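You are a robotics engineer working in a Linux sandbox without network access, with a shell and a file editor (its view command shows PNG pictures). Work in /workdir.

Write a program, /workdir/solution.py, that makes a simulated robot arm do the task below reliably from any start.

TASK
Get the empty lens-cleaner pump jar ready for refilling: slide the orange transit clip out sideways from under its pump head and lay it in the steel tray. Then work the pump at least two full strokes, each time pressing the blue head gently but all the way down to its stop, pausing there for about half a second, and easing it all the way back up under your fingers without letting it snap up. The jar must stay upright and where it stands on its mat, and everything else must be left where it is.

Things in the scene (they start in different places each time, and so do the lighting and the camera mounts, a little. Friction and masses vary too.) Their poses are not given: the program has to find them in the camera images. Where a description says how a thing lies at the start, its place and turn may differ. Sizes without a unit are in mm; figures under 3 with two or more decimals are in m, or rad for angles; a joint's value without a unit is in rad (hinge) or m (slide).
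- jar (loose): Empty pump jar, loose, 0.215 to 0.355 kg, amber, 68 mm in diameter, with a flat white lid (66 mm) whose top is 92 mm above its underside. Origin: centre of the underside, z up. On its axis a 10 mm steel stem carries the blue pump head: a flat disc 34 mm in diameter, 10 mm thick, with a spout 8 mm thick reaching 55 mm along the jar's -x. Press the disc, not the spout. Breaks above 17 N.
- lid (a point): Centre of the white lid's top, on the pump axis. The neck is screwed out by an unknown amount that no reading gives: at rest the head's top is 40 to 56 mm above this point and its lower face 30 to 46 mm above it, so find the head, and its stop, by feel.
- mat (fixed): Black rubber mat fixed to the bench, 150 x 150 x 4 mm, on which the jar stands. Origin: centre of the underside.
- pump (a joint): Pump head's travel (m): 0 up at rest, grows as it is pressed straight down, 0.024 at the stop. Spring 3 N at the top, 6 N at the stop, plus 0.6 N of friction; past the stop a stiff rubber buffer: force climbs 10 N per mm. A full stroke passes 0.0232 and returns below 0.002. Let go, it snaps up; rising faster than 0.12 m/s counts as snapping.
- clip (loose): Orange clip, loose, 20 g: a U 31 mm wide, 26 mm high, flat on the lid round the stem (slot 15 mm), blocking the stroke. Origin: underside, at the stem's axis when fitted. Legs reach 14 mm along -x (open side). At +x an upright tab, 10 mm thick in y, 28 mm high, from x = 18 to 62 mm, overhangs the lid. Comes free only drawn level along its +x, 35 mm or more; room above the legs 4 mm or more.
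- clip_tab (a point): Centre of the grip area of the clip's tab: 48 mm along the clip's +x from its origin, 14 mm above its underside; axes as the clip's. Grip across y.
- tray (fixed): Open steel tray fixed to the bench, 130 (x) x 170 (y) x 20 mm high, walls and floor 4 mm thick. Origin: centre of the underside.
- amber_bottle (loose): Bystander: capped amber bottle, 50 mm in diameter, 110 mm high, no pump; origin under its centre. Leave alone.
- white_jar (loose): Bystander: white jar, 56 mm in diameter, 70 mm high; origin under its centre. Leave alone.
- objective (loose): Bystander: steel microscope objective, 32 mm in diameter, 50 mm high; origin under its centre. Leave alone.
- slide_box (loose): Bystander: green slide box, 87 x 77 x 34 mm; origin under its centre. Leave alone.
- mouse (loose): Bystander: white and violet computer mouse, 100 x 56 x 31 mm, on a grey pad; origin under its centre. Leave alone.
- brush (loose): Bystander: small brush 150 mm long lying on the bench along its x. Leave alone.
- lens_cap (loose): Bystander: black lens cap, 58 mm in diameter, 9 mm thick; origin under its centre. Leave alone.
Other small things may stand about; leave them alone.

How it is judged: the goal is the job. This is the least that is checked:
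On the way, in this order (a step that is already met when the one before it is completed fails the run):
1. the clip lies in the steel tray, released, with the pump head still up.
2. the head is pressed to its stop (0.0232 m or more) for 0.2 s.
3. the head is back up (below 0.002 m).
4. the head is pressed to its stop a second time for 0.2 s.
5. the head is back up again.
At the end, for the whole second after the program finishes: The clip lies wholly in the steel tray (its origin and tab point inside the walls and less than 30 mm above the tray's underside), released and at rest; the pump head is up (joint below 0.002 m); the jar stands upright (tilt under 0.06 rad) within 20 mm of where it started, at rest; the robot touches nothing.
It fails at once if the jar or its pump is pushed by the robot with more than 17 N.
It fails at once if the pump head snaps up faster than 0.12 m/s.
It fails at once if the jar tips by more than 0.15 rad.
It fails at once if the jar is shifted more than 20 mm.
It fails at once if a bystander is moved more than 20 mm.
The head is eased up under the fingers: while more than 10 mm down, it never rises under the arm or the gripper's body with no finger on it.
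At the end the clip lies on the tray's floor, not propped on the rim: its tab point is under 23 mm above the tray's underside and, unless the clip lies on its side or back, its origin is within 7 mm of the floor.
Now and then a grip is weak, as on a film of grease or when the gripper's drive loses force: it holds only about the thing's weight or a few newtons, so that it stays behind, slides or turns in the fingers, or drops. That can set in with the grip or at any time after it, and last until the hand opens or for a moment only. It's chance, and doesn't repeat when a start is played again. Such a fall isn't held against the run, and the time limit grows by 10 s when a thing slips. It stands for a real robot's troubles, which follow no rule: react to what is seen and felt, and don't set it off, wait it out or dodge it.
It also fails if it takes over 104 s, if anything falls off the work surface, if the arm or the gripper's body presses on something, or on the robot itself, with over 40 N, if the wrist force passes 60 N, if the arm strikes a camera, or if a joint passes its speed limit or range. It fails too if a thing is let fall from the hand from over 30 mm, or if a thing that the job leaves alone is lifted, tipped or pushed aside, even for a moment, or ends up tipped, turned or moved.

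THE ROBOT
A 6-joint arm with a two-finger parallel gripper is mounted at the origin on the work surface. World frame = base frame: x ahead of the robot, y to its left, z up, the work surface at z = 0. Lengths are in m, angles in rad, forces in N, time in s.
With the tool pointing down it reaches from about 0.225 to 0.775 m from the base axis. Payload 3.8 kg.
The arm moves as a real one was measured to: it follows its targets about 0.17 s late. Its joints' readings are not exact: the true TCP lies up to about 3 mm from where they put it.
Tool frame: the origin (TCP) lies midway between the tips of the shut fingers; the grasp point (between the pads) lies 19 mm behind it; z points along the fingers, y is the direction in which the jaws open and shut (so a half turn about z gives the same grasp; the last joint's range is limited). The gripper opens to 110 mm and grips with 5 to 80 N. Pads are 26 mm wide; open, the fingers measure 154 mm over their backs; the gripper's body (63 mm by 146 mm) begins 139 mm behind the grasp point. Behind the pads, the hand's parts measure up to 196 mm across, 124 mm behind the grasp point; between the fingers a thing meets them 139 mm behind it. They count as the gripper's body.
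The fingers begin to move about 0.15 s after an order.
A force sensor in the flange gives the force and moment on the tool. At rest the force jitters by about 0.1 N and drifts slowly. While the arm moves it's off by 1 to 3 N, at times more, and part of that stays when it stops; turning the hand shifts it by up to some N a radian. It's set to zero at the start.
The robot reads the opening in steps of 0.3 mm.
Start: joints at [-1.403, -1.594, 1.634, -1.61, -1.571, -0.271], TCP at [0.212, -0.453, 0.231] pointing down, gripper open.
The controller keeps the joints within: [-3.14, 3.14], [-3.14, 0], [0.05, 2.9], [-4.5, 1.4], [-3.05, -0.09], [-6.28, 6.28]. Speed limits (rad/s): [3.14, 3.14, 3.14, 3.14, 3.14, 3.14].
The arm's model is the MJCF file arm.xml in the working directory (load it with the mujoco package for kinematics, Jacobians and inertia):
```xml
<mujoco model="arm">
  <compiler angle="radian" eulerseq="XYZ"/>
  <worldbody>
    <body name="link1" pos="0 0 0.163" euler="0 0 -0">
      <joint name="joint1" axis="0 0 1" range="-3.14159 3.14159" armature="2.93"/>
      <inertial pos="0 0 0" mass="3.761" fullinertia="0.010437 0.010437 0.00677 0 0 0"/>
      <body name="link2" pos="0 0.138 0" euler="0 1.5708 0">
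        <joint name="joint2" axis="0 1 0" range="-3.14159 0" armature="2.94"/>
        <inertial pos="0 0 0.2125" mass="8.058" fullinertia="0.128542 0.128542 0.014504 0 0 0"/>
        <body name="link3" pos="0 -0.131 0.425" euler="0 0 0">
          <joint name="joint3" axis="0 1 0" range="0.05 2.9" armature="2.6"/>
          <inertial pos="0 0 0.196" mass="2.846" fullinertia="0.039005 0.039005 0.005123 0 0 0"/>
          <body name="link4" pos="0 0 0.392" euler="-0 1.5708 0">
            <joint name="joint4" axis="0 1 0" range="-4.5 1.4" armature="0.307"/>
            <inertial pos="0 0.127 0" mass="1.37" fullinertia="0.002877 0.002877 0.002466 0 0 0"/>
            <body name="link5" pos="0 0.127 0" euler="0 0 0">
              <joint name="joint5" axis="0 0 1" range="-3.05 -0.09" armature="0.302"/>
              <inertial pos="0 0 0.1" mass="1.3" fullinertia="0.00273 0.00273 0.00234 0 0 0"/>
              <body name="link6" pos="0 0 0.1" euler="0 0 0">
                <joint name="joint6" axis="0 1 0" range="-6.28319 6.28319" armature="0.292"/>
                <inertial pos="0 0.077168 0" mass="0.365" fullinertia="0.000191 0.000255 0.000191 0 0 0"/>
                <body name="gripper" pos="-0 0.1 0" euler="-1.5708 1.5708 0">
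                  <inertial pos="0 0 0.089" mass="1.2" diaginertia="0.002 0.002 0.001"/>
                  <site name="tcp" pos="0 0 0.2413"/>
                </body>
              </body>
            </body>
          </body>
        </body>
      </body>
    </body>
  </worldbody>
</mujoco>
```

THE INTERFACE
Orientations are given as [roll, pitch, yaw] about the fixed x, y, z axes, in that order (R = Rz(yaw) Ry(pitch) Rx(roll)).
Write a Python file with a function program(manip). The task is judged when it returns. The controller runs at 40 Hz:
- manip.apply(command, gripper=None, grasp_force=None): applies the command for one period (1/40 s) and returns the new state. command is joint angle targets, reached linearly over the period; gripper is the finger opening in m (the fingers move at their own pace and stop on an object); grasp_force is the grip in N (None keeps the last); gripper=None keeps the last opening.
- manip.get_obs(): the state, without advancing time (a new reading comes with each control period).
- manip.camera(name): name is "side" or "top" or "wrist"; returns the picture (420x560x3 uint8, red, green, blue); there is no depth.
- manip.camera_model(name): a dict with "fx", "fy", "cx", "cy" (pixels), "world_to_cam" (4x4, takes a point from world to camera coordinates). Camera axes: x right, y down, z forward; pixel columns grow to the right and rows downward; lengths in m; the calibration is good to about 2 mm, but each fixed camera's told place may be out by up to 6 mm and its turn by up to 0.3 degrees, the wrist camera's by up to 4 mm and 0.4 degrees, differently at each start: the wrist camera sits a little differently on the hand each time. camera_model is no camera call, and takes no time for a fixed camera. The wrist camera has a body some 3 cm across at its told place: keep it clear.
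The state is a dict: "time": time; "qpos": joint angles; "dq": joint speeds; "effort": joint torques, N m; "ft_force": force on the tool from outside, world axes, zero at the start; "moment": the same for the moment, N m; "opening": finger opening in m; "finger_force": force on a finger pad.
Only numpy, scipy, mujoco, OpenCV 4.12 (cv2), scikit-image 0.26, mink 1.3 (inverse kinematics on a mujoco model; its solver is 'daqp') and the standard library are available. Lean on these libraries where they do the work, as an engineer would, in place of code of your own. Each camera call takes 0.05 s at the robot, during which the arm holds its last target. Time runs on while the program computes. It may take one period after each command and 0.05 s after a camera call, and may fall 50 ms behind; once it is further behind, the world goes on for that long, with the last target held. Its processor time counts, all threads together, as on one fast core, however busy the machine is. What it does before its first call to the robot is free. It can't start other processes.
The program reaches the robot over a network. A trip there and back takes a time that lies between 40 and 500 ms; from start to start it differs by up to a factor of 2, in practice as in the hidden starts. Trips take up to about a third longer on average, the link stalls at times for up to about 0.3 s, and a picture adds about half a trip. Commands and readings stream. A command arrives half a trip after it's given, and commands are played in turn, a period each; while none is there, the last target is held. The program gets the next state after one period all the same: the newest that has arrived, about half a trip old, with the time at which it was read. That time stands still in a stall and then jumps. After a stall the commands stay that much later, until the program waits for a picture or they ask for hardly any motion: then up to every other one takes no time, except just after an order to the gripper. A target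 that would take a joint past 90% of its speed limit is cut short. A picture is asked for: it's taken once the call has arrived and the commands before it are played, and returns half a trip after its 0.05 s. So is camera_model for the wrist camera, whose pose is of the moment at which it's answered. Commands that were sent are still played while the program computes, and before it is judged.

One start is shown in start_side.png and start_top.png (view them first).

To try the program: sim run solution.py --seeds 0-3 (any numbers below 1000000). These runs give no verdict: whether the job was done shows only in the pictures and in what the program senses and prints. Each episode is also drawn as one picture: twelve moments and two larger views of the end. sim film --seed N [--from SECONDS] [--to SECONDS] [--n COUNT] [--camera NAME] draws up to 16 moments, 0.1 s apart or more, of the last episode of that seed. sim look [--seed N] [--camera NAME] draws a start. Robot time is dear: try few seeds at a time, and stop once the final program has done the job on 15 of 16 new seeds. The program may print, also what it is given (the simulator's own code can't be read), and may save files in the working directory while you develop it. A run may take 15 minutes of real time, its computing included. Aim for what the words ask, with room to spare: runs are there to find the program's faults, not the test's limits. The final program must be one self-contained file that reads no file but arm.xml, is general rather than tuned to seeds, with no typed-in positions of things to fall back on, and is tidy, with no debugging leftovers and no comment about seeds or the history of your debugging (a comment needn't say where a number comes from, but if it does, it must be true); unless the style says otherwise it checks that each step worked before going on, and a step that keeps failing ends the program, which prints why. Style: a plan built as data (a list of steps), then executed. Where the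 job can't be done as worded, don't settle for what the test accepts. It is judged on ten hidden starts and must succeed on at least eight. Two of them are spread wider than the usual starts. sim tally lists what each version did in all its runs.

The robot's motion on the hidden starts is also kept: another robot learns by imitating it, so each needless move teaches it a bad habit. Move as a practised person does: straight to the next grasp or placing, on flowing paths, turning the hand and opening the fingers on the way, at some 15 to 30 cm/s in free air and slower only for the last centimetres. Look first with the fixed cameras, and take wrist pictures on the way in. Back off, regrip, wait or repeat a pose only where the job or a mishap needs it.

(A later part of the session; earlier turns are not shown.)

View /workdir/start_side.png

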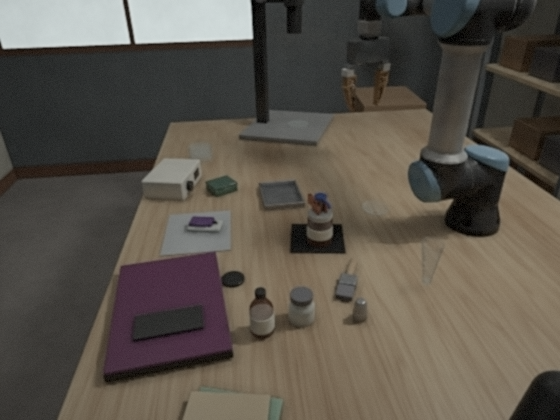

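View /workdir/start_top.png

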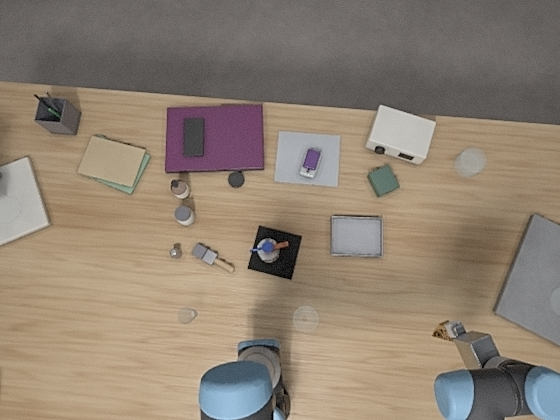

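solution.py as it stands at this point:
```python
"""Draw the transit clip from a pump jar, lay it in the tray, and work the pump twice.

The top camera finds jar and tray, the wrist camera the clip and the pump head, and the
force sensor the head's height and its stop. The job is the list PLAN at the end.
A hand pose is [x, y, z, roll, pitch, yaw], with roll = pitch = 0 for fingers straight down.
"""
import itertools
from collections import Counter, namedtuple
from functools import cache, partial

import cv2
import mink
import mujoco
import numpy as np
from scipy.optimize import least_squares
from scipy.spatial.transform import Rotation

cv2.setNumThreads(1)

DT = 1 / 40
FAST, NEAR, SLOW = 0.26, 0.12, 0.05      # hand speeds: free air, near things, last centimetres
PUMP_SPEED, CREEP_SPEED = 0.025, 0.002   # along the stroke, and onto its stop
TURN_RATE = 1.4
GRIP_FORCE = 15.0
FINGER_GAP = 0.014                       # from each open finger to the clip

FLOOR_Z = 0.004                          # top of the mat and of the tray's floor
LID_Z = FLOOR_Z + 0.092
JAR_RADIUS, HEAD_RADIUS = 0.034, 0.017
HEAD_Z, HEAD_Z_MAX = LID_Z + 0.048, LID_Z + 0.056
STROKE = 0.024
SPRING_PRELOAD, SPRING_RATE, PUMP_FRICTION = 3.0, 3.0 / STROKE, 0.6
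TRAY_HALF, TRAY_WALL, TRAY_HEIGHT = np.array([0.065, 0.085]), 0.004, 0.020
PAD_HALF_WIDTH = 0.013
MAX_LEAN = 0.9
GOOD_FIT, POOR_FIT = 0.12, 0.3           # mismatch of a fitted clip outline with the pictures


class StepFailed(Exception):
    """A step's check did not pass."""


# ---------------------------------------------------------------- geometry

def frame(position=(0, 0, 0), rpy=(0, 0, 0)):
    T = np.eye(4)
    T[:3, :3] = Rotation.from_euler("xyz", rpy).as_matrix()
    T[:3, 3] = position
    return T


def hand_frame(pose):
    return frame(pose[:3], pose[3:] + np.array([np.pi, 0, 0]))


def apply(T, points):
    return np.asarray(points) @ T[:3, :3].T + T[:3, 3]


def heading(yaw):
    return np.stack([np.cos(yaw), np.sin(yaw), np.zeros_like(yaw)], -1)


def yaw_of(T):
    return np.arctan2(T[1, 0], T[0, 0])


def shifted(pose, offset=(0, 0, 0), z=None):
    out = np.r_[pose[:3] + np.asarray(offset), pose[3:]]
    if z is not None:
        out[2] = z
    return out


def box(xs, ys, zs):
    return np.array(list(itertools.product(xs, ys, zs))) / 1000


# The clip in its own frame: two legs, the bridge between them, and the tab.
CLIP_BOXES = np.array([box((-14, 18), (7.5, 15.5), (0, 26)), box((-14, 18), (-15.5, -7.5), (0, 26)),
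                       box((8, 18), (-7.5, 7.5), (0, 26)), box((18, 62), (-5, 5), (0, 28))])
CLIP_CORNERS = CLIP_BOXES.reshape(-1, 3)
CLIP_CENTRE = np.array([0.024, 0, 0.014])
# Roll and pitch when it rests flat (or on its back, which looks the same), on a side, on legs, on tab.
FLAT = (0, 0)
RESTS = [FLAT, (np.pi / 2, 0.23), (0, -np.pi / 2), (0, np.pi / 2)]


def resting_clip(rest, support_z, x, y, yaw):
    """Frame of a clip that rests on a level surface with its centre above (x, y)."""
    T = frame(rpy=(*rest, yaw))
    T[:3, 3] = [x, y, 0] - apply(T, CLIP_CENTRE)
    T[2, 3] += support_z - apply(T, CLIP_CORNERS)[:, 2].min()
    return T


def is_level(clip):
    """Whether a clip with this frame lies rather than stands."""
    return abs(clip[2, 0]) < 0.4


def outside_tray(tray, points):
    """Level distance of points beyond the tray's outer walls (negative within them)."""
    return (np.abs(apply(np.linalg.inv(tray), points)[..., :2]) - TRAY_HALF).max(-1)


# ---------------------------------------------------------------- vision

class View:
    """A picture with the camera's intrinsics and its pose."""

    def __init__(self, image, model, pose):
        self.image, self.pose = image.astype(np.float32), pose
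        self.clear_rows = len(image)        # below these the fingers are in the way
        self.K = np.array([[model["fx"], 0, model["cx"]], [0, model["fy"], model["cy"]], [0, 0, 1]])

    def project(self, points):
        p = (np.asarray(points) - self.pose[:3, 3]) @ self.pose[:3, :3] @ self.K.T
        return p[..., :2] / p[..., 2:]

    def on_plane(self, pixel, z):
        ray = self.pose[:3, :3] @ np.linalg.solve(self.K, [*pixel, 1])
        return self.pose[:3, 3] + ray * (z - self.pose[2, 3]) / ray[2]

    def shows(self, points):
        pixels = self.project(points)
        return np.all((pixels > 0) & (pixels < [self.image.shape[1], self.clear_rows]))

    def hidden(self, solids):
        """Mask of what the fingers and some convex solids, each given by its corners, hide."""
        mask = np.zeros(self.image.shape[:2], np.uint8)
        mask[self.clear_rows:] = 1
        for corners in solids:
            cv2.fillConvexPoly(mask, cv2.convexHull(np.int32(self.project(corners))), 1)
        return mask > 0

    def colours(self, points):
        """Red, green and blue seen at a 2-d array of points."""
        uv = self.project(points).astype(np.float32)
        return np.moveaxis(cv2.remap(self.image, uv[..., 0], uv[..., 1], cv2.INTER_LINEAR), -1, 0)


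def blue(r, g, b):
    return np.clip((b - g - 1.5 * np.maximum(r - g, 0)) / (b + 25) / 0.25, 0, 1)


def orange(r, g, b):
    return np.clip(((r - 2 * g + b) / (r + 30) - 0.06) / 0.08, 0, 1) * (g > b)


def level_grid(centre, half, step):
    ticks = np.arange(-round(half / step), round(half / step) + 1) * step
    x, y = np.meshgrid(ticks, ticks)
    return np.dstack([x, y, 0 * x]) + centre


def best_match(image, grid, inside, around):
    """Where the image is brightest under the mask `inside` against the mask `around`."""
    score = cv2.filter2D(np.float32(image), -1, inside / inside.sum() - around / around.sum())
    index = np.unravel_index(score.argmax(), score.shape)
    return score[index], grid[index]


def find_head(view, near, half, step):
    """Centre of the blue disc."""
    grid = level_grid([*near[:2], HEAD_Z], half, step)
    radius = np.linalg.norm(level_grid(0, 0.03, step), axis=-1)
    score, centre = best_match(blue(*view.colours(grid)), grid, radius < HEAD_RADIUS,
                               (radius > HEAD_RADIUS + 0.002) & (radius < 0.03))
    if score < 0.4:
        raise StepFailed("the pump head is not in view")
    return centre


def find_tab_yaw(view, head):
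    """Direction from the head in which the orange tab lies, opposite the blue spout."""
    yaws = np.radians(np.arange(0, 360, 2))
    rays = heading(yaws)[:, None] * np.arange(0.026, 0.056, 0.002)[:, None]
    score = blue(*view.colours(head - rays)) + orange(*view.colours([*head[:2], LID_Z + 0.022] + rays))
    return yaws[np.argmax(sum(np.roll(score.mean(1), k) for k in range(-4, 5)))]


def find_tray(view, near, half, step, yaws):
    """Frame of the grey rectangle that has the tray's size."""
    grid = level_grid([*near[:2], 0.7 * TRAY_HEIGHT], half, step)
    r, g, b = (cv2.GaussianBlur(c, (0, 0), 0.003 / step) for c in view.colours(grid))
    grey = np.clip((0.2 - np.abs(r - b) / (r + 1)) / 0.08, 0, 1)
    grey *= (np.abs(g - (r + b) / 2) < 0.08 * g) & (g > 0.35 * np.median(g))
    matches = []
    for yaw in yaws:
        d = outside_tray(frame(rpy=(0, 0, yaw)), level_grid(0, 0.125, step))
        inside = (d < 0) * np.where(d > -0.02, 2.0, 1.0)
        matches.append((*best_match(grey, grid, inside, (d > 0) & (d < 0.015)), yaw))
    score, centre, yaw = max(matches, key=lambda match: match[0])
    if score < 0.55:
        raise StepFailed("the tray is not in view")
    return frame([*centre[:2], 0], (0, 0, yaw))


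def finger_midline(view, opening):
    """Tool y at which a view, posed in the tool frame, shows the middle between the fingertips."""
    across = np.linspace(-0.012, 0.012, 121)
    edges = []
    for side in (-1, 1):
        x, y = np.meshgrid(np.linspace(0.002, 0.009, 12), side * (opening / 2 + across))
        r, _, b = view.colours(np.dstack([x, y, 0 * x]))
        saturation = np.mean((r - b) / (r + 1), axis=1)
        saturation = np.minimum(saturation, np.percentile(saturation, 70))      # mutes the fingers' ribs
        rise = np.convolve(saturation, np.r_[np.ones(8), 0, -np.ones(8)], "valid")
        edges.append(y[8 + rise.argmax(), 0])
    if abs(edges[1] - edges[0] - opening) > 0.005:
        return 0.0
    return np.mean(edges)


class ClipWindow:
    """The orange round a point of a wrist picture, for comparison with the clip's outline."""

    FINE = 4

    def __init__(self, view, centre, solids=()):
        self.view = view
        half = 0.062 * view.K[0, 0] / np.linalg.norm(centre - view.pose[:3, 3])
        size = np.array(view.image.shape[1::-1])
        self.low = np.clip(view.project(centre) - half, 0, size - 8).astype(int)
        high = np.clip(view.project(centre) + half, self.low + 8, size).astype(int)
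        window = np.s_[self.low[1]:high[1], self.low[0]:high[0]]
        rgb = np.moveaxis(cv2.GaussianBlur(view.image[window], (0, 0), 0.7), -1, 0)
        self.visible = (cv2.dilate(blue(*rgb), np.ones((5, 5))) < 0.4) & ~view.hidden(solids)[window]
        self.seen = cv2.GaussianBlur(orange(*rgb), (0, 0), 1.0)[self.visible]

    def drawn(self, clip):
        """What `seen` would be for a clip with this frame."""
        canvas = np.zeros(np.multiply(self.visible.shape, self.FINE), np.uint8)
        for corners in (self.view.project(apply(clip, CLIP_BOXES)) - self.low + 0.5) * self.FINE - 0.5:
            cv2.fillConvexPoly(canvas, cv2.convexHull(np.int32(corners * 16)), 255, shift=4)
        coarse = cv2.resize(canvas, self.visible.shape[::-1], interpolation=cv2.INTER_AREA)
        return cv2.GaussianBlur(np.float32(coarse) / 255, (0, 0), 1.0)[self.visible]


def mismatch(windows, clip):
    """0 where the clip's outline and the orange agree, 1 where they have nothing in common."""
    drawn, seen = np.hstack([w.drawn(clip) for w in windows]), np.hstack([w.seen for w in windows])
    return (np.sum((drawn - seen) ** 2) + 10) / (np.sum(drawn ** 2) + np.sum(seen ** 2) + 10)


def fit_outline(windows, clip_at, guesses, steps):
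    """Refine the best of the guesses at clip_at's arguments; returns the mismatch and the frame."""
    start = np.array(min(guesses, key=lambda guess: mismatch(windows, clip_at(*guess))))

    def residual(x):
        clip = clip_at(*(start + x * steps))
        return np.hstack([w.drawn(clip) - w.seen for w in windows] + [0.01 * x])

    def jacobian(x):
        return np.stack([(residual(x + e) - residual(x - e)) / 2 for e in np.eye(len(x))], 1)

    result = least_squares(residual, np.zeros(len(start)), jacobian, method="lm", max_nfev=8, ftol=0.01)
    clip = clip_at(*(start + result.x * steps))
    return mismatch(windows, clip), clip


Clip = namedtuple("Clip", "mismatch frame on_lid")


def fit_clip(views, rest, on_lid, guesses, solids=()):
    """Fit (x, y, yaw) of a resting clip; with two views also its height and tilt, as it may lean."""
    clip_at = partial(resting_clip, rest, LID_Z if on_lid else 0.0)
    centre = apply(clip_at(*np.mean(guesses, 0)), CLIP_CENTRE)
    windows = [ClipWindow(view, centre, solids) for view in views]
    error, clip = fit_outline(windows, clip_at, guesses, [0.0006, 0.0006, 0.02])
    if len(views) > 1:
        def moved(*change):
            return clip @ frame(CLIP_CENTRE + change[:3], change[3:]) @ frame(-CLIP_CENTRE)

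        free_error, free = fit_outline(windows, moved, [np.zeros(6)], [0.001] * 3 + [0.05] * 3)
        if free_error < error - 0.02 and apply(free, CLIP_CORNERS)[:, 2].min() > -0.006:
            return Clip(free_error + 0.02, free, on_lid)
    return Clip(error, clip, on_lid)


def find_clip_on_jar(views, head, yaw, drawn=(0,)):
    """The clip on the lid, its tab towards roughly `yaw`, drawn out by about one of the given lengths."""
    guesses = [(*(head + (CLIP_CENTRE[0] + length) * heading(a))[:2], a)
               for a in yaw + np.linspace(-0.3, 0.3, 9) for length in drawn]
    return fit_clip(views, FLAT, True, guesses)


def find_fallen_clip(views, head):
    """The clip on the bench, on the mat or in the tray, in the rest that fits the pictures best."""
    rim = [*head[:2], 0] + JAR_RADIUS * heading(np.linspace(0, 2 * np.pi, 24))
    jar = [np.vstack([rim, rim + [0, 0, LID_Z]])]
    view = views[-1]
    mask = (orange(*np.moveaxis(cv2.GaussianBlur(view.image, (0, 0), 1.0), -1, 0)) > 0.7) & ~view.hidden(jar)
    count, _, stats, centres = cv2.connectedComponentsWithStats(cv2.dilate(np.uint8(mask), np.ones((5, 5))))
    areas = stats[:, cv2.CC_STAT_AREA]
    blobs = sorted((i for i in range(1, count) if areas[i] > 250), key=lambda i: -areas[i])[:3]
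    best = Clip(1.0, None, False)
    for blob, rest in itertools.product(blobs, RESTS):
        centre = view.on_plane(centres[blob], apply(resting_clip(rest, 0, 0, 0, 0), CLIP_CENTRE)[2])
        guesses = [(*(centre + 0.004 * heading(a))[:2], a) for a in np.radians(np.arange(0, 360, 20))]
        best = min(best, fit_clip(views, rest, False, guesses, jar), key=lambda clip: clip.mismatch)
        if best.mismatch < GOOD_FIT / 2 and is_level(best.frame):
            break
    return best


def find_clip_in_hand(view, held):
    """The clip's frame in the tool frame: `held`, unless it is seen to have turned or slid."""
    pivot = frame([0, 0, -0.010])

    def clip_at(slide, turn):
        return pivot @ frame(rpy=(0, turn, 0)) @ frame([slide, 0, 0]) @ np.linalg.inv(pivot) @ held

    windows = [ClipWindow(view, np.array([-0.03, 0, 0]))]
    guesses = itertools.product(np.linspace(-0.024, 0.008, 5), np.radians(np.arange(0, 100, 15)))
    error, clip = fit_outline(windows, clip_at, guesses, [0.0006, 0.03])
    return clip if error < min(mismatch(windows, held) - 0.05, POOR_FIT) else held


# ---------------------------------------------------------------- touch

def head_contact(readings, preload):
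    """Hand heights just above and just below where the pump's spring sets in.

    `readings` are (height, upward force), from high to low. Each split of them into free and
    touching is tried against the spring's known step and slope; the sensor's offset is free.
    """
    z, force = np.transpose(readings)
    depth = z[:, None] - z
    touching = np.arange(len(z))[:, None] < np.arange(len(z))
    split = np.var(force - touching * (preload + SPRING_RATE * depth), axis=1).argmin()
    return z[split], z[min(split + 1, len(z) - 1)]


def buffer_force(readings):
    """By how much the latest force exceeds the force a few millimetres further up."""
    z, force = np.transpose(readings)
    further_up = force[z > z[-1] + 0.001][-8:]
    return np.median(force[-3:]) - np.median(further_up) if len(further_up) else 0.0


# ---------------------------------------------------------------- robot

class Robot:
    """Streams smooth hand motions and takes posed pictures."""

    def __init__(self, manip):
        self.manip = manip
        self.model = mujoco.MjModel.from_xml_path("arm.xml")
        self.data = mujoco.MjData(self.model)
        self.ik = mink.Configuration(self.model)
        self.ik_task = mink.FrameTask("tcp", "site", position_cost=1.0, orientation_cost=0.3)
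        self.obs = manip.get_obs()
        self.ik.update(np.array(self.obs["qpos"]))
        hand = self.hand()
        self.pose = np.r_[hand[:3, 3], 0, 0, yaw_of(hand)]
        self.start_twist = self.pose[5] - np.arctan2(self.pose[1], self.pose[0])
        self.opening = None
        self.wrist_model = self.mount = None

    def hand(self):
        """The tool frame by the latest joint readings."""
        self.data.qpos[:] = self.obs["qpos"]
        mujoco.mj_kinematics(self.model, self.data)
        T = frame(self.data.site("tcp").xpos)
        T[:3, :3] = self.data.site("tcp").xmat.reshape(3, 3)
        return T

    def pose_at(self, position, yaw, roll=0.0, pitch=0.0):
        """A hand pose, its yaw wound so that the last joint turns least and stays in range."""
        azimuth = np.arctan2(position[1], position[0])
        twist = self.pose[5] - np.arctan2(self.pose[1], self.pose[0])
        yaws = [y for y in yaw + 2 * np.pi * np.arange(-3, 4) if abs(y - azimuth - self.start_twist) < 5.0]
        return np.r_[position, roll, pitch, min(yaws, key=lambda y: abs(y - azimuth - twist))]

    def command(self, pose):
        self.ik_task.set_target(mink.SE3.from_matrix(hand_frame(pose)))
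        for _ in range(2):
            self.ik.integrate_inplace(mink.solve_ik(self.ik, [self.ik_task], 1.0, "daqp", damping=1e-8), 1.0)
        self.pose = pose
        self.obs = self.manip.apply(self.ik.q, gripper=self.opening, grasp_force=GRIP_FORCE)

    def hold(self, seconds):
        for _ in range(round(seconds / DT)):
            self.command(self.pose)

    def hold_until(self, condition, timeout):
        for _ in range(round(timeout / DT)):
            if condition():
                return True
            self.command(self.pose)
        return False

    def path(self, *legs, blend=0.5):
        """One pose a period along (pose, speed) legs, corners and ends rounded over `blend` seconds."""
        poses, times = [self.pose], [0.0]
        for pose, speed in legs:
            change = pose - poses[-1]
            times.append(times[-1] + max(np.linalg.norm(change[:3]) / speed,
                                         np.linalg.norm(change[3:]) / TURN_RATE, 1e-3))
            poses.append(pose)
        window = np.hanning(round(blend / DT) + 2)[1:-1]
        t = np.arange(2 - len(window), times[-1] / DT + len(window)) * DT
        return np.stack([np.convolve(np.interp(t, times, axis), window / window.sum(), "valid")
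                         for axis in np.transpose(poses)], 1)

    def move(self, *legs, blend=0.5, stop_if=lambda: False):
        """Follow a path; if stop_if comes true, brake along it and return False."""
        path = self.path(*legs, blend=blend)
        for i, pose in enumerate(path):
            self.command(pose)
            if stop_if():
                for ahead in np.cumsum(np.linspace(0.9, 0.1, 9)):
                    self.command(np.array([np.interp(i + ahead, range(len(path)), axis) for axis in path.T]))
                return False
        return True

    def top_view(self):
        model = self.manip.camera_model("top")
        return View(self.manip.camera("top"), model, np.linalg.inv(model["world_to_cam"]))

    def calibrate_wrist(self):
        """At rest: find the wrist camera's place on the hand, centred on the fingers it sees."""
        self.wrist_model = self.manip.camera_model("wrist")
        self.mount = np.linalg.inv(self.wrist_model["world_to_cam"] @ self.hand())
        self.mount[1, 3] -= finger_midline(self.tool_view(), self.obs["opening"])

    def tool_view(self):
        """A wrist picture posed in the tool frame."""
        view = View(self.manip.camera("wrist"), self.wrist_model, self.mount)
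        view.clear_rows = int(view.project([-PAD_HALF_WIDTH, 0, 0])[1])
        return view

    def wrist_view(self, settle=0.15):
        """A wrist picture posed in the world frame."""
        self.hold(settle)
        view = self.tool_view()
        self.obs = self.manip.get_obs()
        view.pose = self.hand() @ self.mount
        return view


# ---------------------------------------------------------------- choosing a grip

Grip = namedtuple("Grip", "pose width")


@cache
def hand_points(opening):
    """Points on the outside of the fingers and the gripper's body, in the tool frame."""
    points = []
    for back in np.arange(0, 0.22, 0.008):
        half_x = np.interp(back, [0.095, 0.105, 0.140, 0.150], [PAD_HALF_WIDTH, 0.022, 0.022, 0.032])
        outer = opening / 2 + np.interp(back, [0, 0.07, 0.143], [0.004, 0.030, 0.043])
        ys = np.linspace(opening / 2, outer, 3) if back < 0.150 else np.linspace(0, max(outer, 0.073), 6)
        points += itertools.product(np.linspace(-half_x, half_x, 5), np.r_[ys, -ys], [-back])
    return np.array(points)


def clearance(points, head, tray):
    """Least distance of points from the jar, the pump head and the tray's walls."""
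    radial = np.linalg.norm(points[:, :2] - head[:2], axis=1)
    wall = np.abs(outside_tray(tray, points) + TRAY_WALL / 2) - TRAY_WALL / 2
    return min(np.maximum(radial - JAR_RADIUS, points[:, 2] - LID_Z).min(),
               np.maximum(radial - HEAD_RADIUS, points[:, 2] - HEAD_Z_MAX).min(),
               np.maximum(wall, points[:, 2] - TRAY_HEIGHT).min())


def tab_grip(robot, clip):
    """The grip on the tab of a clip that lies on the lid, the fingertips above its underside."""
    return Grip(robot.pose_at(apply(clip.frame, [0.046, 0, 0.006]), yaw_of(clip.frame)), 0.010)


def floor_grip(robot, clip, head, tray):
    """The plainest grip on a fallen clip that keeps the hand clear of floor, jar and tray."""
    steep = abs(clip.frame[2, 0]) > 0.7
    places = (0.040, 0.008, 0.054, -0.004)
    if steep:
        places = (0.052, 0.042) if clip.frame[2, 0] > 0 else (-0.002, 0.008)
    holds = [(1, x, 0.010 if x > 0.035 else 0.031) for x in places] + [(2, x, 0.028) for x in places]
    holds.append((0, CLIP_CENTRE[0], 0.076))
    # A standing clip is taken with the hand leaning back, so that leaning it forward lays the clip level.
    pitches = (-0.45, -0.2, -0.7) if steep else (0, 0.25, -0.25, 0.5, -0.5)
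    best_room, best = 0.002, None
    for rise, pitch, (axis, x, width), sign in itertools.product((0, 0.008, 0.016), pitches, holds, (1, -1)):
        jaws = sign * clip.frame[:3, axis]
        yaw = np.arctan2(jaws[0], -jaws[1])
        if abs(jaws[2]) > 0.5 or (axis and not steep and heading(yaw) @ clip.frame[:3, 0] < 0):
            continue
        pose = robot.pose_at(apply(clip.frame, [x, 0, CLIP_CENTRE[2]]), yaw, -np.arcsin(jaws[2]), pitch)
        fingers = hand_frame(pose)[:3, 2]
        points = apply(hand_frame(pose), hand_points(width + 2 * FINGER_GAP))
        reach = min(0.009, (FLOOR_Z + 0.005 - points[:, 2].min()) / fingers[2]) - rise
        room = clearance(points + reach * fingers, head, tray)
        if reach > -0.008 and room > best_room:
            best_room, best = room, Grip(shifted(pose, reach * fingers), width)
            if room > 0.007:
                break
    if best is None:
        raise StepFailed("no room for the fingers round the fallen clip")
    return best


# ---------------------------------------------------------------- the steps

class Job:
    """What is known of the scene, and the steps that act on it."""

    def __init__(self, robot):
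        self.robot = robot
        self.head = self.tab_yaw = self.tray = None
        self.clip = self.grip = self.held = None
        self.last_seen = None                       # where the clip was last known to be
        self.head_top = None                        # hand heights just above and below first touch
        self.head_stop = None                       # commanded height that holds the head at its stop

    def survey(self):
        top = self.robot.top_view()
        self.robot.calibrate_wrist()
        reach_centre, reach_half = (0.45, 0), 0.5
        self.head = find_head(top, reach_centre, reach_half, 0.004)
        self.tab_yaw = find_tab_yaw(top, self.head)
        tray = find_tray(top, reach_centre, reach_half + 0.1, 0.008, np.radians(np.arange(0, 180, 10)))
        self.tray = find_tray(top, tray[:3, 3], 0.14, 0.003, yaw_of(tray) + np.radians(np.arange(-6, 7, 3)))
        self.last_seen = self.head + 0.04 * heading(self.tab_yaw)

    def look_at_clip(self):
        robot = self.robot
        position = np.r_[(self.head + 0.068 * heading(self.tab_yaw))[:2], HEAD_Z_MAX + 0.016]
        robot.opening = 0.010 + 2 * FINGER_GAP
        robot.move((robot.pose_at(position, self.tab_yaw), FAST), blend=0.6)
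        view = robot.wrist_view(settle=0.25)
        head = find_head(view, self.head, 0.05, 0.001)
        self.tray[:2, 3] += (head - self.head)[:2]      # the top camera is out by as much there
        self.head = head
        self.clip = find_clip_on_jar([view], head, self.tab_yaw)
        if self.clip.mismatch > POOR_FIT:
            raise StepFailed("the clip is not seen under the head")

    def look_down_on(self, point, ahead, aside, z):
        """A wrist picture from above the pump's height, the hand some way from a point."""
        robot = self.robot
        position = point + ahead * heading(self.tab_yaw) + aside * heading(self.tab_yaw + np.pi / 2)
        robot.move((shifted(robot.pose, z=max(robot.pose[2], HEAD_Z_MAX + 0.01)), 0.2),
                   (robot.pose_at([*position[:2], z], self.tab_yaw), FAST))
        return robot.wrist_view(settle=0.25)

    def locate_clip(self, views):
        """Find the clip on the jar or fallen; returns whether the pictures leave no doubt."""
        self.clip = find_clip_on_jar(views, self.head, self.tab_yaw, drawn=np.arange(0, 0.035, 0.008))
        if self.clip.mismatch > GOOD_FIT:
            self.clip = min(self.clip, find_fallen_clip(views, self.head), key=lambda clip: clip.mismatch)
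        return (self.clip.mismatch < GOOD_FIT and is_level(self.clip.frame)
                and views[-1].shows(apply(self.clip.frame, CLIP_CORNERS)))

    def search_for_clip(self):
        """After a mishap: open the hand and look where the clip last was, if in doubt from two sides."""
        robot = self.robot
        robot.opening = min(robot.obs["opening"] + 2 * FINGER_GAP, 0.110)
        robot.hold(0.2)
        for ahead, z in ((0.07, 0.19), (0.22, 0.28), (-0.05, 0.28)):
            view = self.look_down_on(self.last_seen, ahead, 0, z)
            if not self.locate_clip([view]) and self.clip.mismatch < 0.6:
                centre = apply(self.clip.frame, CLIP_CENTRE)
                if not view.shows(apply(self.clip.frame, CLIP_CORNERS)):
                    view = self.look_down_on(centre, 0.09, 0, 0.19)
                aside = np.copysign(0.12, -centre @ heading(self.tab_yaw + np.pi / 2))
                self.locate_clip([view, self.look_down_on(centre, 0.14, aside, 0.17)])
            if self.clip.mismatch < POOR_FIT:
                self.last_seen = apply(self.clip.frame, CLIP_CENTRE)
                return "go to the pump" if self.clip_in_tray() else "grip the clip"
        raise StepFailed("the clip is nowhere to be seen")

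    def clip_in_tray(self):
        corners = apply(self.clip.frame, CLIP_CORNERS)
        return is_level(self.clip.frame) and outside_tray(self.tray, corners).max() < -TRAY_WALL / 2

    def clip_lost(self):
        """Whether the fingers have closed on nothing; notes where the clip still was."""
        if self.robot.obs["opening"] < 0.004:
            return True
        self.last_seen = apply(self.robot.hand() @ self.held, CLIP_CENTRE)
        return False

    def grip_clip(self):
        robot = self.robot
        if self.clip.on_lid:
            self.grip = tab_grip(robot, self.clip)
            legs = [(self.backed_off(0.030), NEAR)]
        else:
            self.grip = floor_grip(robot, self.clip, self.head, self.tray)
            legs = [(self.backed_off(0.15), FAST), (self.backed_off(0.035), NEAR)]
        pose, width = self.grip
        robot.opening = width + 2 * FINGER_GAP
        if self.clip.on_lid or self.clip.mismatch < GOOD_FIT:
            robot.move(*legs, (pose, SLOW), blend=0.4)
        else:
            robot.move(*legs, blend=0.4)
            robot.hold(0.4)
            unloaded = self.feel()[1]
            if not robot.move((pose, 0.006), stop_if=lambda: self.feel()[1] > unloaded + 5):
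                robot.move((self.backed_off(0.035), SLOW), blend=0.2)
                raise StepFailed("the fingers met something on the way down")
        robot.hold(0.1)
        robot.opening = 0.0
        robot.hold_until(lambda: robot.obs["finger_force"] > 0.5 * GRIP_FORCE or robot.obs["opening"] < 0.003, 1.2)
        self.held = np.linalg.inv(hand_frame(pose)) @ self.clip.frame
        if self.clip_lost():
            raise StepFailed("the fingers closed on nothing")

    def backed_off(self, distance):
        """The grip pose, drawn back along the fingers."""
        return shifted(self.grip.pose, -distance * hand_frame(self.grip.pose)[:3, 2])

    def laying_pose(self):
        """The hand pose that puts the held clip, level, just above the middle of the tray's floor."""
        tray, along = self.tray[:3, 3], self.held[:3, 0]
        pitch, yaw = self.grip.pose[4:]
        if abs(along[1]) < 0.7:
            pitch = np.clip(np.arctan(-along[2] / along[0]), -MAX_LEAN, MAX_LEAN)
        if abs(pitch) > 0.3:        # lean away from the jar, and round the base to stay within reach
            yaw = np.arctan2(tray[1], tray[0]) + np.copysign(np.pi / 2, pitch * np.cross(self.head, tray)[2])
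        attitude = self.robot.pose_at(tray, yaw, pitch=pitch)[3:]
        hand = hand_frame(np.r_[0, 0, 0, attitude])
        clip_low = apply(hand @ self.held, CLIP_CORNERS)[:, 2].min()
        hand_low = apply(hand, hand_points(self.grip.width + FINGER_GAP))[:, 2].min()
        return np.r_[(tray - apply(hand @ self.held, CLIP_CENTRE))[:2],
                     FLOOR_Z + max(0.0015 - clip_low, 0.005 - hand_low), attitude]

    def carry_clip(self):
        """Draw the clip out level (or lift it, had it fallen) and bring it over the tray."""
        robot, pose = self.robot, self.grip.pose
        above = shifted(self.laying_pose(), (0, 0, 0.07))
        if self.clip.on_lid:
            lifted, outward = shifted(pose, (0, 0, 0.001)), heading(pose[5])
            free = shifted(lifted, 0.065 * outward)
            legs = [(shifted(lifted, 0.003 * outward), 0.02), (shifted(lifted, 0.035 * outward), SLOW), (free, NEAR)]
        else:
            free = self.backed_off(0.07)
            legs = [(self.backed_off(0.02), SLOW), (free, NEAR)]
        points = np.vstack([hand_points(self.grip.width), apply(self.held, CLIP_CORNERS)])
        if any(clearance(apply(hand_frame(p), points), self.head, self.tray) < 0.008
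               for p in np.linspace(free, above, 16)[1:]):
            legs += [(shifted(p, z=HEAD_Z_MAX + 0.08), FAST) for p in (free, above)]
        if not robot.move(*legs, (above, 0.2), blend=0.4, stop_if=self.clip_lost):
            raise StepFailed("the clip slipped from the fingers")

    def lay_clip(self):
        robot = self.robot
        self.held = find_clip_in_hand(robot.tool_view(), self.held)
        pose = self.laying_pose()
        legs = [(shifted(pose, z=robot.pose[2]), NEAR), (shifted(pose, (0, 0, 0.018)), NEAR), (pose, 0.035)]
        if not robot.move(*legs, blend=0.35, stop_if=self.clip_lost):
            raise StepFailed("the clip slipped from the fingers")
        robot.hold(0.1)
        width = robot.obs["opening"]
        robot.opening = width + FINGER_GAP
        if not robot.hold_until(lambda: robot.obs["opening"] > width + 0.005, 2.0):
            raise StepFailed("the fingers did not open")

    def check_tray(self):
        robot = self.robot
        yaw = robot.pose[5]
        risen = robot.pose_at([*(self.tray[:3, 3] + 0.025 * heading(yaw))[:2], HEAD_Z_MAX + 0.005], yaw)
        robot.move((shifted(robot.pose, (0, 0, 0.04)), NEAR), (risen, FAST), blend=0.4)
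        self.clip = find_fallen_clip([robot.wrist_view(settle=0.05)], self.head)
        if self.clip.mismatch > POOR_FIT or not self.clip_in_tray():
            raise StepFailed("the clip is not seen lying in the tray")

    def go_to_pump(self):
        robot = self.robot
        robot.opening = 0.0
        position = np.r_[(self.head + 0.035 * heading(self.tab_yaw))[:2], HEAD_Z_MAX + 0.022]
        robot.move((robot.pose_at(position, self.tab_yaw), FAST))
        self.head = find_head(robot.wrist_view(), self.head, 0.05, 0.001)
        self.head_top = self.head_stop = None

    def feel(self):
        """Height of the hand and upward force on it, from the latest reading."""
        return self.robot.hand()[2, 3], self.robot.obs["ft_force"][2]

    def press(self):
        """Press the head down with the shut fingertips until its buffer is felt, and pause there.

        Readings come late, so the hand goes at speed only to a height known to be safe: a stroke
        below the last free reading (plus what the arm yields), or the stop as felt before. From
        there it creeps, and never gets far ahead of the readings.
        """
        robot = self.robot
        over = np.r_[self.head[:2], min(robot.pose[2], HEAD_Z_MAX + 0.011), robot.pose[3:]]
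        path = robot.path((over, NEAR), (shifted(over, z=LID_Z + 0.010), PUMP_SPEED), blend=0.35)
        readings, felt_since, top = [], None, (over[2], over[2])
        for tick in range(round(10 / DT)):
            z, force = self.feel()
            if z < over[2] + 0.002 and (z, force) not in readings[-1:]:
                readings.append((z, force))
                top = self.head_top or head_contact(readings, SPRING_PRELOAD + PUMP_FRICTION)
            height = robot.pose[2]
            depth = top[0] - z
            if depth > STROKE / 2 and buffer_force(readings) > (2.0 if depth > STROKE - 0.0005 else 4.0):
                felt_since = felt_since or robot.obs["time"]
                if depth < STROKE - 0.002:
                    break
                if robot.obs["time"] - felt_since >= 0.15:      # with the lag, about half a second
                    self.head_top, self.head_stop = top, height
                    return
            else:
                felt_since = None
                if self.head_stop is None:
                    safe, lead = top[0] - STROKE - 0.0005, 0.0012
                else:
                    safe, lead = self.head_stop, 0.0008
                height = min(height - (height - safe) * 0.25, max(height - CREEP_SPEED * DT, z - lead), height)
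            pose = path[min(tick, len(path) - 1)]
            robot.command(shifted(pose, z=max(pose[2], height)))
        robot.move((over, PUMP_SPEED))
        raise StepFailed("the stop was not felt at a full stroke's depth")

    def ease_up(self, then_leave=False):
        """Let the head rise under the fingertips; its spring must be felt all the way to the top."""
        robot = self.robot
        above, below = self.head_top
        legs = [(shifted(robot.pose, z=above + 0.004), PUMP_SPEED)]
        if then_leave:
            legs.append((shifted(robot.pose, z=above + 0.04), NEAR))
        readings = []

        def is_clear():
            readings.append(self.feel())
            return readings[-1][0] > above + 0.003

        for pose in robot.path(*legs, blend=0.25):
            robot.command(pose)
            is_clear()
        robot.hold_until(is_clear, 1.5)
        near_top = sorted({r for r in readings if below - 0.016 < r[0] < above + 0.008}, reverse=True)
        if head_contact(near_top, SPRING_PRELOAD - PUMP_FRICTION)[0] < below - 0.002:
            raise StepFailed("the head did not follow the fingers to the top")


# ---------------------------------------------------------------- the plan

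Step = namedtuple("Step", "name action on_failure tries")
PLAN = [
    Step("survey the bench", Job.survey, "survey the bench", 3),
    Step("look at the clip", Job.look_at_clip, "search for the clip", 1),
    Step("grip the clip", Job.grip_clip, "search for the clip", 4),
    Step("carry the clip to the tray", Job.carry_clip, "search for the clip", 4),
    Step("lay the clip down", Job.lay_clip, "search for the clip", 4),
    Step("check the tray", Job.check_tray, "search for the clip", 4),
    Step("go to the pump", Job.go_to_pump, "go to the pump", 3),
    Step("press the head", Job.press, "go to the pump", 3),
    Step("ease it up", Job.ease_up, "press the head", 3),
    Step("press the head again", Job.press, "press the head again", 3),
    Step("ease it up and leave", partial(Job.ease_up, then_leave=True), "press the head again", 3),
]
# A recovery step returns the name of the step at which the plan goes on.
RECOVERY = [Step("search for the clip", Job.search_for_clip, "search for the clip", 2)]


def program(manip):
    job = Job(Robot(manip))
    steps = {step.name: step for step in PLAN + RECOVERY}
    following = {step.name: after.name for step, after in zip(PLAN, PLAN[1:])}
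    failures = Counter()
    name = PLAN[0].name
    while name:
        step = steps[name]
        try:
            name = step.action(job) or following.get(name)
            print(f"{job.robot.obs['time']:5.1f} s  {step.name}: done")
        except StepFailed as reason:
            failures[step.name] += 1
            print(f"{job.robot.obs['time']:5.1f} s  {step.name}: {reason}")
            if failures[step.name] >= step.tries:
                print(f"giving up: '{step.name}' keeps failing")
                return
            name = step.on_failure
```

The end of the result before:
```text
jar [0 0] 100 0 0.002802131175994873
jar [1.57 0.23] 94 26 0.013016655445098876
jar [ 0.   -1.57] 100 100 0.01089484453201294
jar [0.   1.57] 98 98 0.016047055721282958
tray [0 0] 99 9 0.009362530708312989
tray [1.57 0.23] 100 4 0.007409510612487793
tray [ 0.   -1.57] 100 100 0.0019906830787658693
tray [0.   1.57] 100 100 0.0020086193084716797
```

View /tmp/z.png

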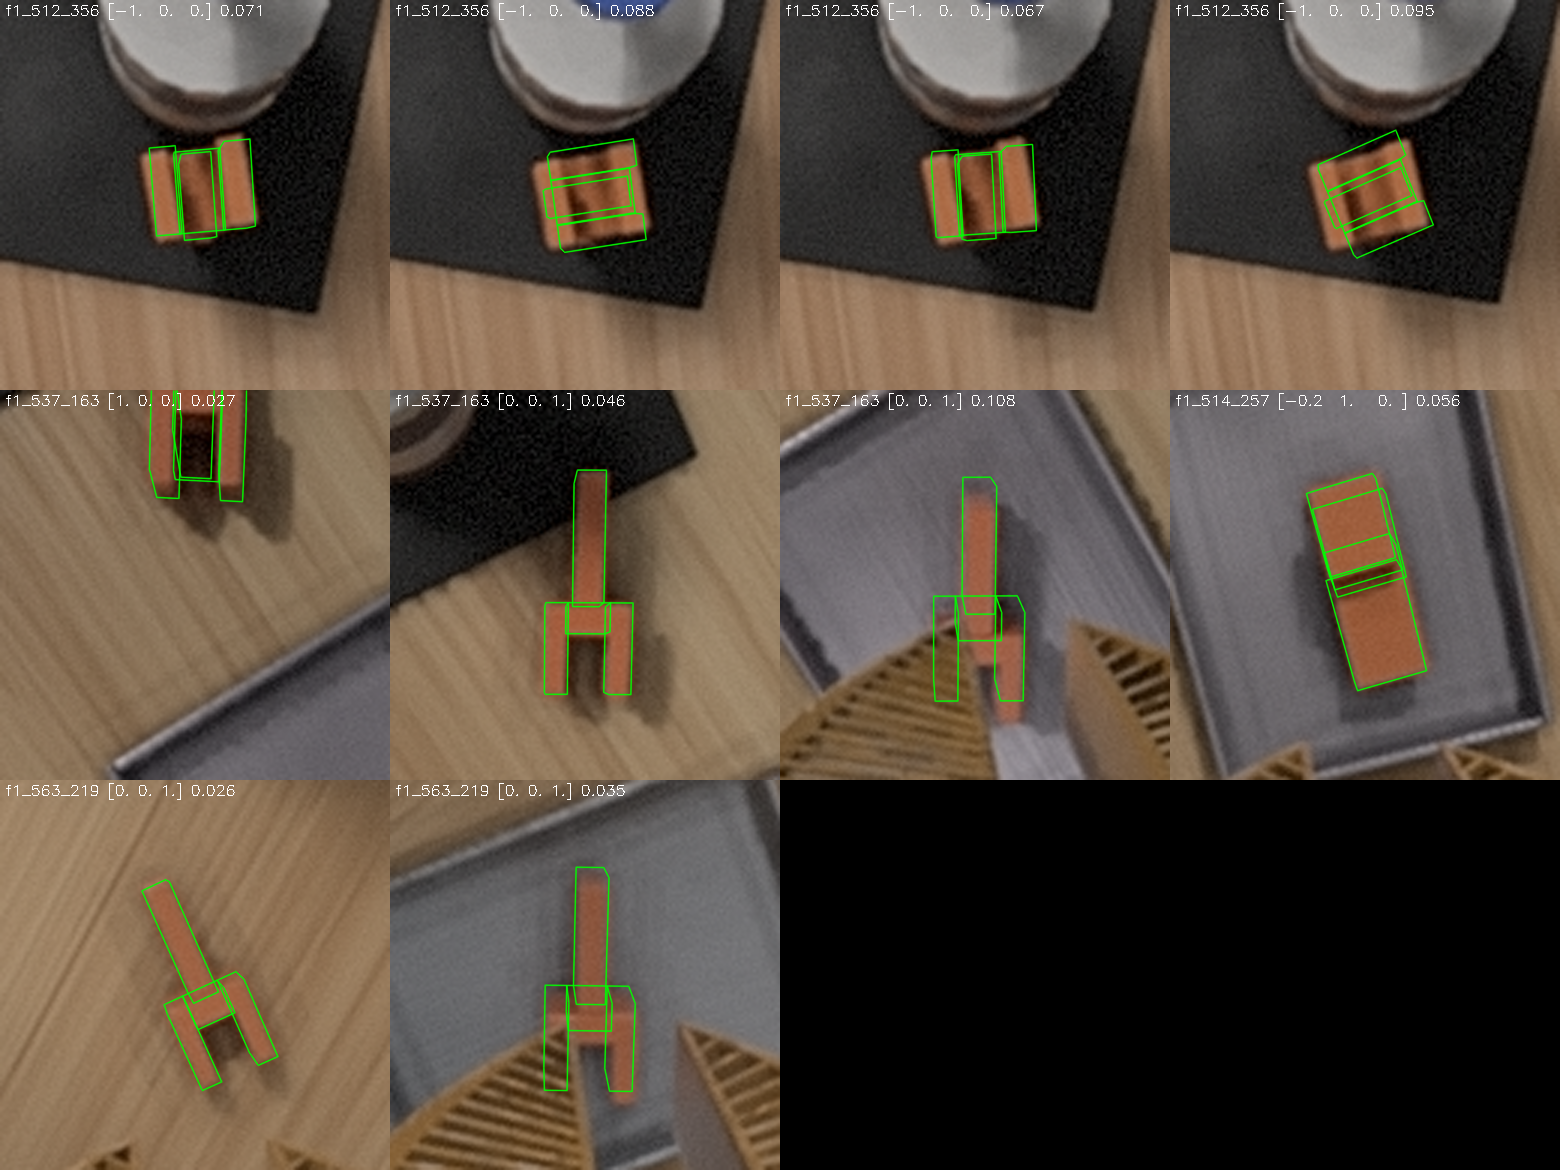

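```bash
cd /workdir; python - <<'E'
s=open('solution.py').read()
def rep(a,b):
    global s
    assert s.count(a)==1,(s.count(a),a)
    s=s.replace(a,b)
rep("np.ones((5, 5))) < 0.4)","np.ones((5, 5))) < 0.85)")
rep("grey = np.clip((0.2 - np.abs(r - b) / (r + 1)) / 0.08, 0, 1)","grey = np.interp((r - b) / (r + 1), [-0.35, -0.25, 0.12, 0.2], [0, 1, 1, 0])")
open('solution.py','w').write(s)
E
(cat solution.py dev/wrap.py dev/fault.py; echo "FAULTS={0.141:(0.020,0.016,10),0.213:(0.014,0.016,8),0.007:(0.08,0.0100,3),-0.066:(0.027,0.016,8),0.178:(0.07,0.0098,8),0.114:(-0.10,0.016,14)}") > dev/runf.py; time sim run dev/runf.py --seeds 0-5 | grep -v "survey\|head \["
```

```text
seed 0: ran (23.15 s)
  peaks (forces smoothed over 0.04 s; joint_speed as a share of its limit): {'wrist_N': 1.48, 'joint_speed': 0.4}
  printed:
            clip 0.059 True up [0. 0. 1.] [0.5561 0.1158 0.11  ] -1.602 tray [ 0.512 -0.356]
      4.5 s  look at the clip: done
            grip [0.555 0.094 0.102 0.    0.    4.681] 0.01 0.008694
      6.4 s  grip the clip: done
            FAULT 0.02 0.016 10
      8.1 s  carry the clip to the tray: the clip slipped from the fingers
            clip 0.034 False up [-0.23  0.97  0.  ] [0.615  0.1012 0.0137] 0.157 tray [ 0.512 -0.356]
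      9.9 s  search for the clip: done
            grip [ 0.63   0.104  0.009 -0.     0.     6.44 ] 0.028 0.02415
     13.9 s  grip the clip: done
     17.5 s  carry the clip to the tray: done
            held x [ 0.97 -0.   -0.24] [-0.035 -0.014  0.008] pose [ 0.524 -0.354  0.02   0.     0.247  6.44 ]
     20.0 s  lay the clip down: done
            clip 0.023 False up [-0.23  0.97  0.  ] [ 0.5073 -0.356   0.0137] 0.31 tray [ 0.512 -0.356]
     21.5 s  check the tray: done
     21.6 s  go to the pump: done
    rec 512_356
seed 1: ran (14.48 s)
  peaks (forces smoothed over 0.04 s; joint_speed as a share of its limit): {'wrist_N': 1.41, 'joint_speed': 0.24}
  printed:
            clip 0.115 True up [0. 0. 1.] [0.5065 0.1907 0.11  ] -1.167 tray [ 0.563 -0.219]
      4.3 s  look at the clip: done
            grip [0.515 0.17  0.102 0.    0.    5.116] 0.01 0.009016
      6.2 s  grip the clip: done
            FAULT 0.014 0.016 8
      9.4 s  carry the clip to the tray: done
            held x [ 1.   -0.   -0.01] [-0.064 -0.     0.006] pose [ 0.579 -0.256  0.012  0.     0.006  5.116]
     11.5 s  lay the clip down: done
            clip 0.036 False up [0. 0. 1.] [ 0.5633 -0.2206  0.014 ] -1.169 tray [ 0.563 -0.219]
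     12.9 s  check the tray: done
     13.1 s  go to the pump: done
    rec 563_219
seed 2: ran (13.84 s)
  peaks (forces smoothed over 0.04 s; joint_speed as a share of its limit): {'wrist_N': 1.4, 'joint_speed': 0.19}
  printed:
            clip 0.058 True up [0. 0. 1.] [ 0.5602 -0.0087  0.11  ] -2.489 tray [ 0.479 -0.373]
      3.9 s  look at the clip: done
            grip [ 0.543 -0.022  0.102  0.     0.     3.794] 0.01 0.009016
      5.7 s  grip the clip: done
            FAULT 0.08 0.01 3
      8.8 s  carry the clip to the tray: done
            held x [ 1. -0.  0.] [-0.046  0.     0.006] pose [ 0.462 -0.386  0.012  0.    -0.     3.794]
     10.8 s  lay the clip down: done
            clip 0.033 False up [0. 0. 1.] [ 0.4786 -0.3746  0.014 ] -2.486 tray [ 0.479 -0.373]
     12.3 s  check the tray: done
     12.4 s  go to the pump: done
    rec 479_373
seed 3: ran (22.72 s, 0.39 s of it while the program computed)
  peaks (forces smoothed over 0.04 s; joint_speed as a share of its limit): {'wrist_N': 1.68, 'joint_speed': 0.41}
  printed:
            clip 0.038 True up [0. 0. 1.] [ 0.5769 -0.0888  0.11  ] -1.972 tray [ 0.514 -0.257]
      3.6 s  look at the clip: done
            grip [ 0.568 -0.109  0.102  0.     0.     4.311] 0.01 0.009016
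      5.5 s  grip the clip: done
            FAULT 0.027 0.016 8
      7.2 s  carry the clip to the tray: the clip slipped from the fingers
            clip 0.067 False up [-0.28 -0.11  0.95] [ 0.5277 -0.1482  0.0315] 0.885 tray [ 0.514 -0.257]
     10.7 s  search for the clip: done
            grip [ 0.538 -0.137  0.018 -0.107  0.     7.2  ] 0.01 0.008694
     15.7 s  grip the clip: done
     17.4 s  carry the clip to the tray: done
            held x [ 0.97 -0.    0.23] [-0.037  0.    -0.005] pose [ 0.522 -0.247  0.012  0.    -0.231  7.2  ]
     19.6 s  lay the clip down: done
            clip 0.076 False up [0. 0. 1.] [ 0.5126 -0.2581  0.014 ] 0.924 tray [ 0.514 -0.257]
     21.1 s  check the tray: done
     21.3 s  go to the pump: done
    rec 514_257
seed 4: ran (14.27 s, 0.05 s of it while the program computed)
  peaks (forces smoothed over 0.04 s; joint_speed as a share of its limit): {'wrist_N': 1.39, 'joint_speed': 0.21}
  printed:
            clip 0.06 True up [0. 0. 1.] [0.5255 0.1552 0.11  ] -1.946 tray [ 0.532 -0.175]
      4.5 s  look at the clip: done
            grip [0.517 0.135 0.102 0.    0.    4.337] 0.01 0.009016
      6.4 s  grip the clip: done
            FAULT 0.07 0.0098 8
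      9.2 s  carry the clip to the tray: done
            held x [ 1. -0. -0.] [-0.046 -0.     0.006] pose [ 0.524 -0.195  0.012  0.     0.     4.337]
     11.2 s  lay the clip down: done
            clip 0.065 False up [0. 0. 1.] [ 0.5316 -0.1768  0.014 ] -1.95 tray [ 0.532 -0.175]
     12.7 s  check the tray: done
     12.8 s  go to the pump: done
    rec 532_175
seed 5: ran (25.84 s, 0.23 s of it while the program computed)
  peaks (forces smoothed over 0.04 s; joint_speed as a share of its limit): {'wrist_N': 1.39, 'joint_speed': 0.41}
  printed:
            clip 0.049 True up [0. 0. 1.] [0.5509 0.0931 0.11  ] -2.27 tray [ 0.537 -0.163]
      4.3 s  look at the clip: done
            grip [0.537 0.076 0.102 0.    0.    4.013] 0.01 0.008694
      6.2 s  grip the clip: done
            FAULT -0.1 0.016 14
      8.9 s  carry the clip to the tray: the clip slipped from the fingers
            clip 0.037 False up [0. 0. 1.] [0.5862 0.0096 0.014 ] 0.922 tray [ 0.537 -0.163]
     13.7 s  search for the clip: done
            grip [0.596 0.022 0.009 0.    0.    7.205] 0.01 0.009016
     18.6 s  grip the clip: done
     20.7 s  carry the clip to the tray: done
            held x [ 1. -0. -0.] [-0.04  -0.     0.009] pose [ 0.547 -0.15   0.015  0.     0.     7.205]
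     22.8 s  lay the clip down: done
            clip 0.109 False up [0. 0. 1.] [ 0.5351 -0.1636  0.014 ] 0.91 tray [ 0.537 -0.163]
     24.2 s  check the tray: done
     24.4 s  go to the pump: done
    rec 537_163
seed 0 drawn, picture: /workdir/pics/film_32_0.png
seed 1 drawn, picture: /workdir/pics/film_32_1.png
seed 2 drawn, picture: /workdir/pics/film_32_2.png
seed 3 drawn, picture: /workdir/pics/film_32_3.png
seed 4 drawn, picture: /workdir/pics/film_32_4.png
seed 5 drawn, picture: /workdir/pics/film_32_5.png
6 run

real	2m1.447s
user	0m0.056s
sys	0m0.039s
```

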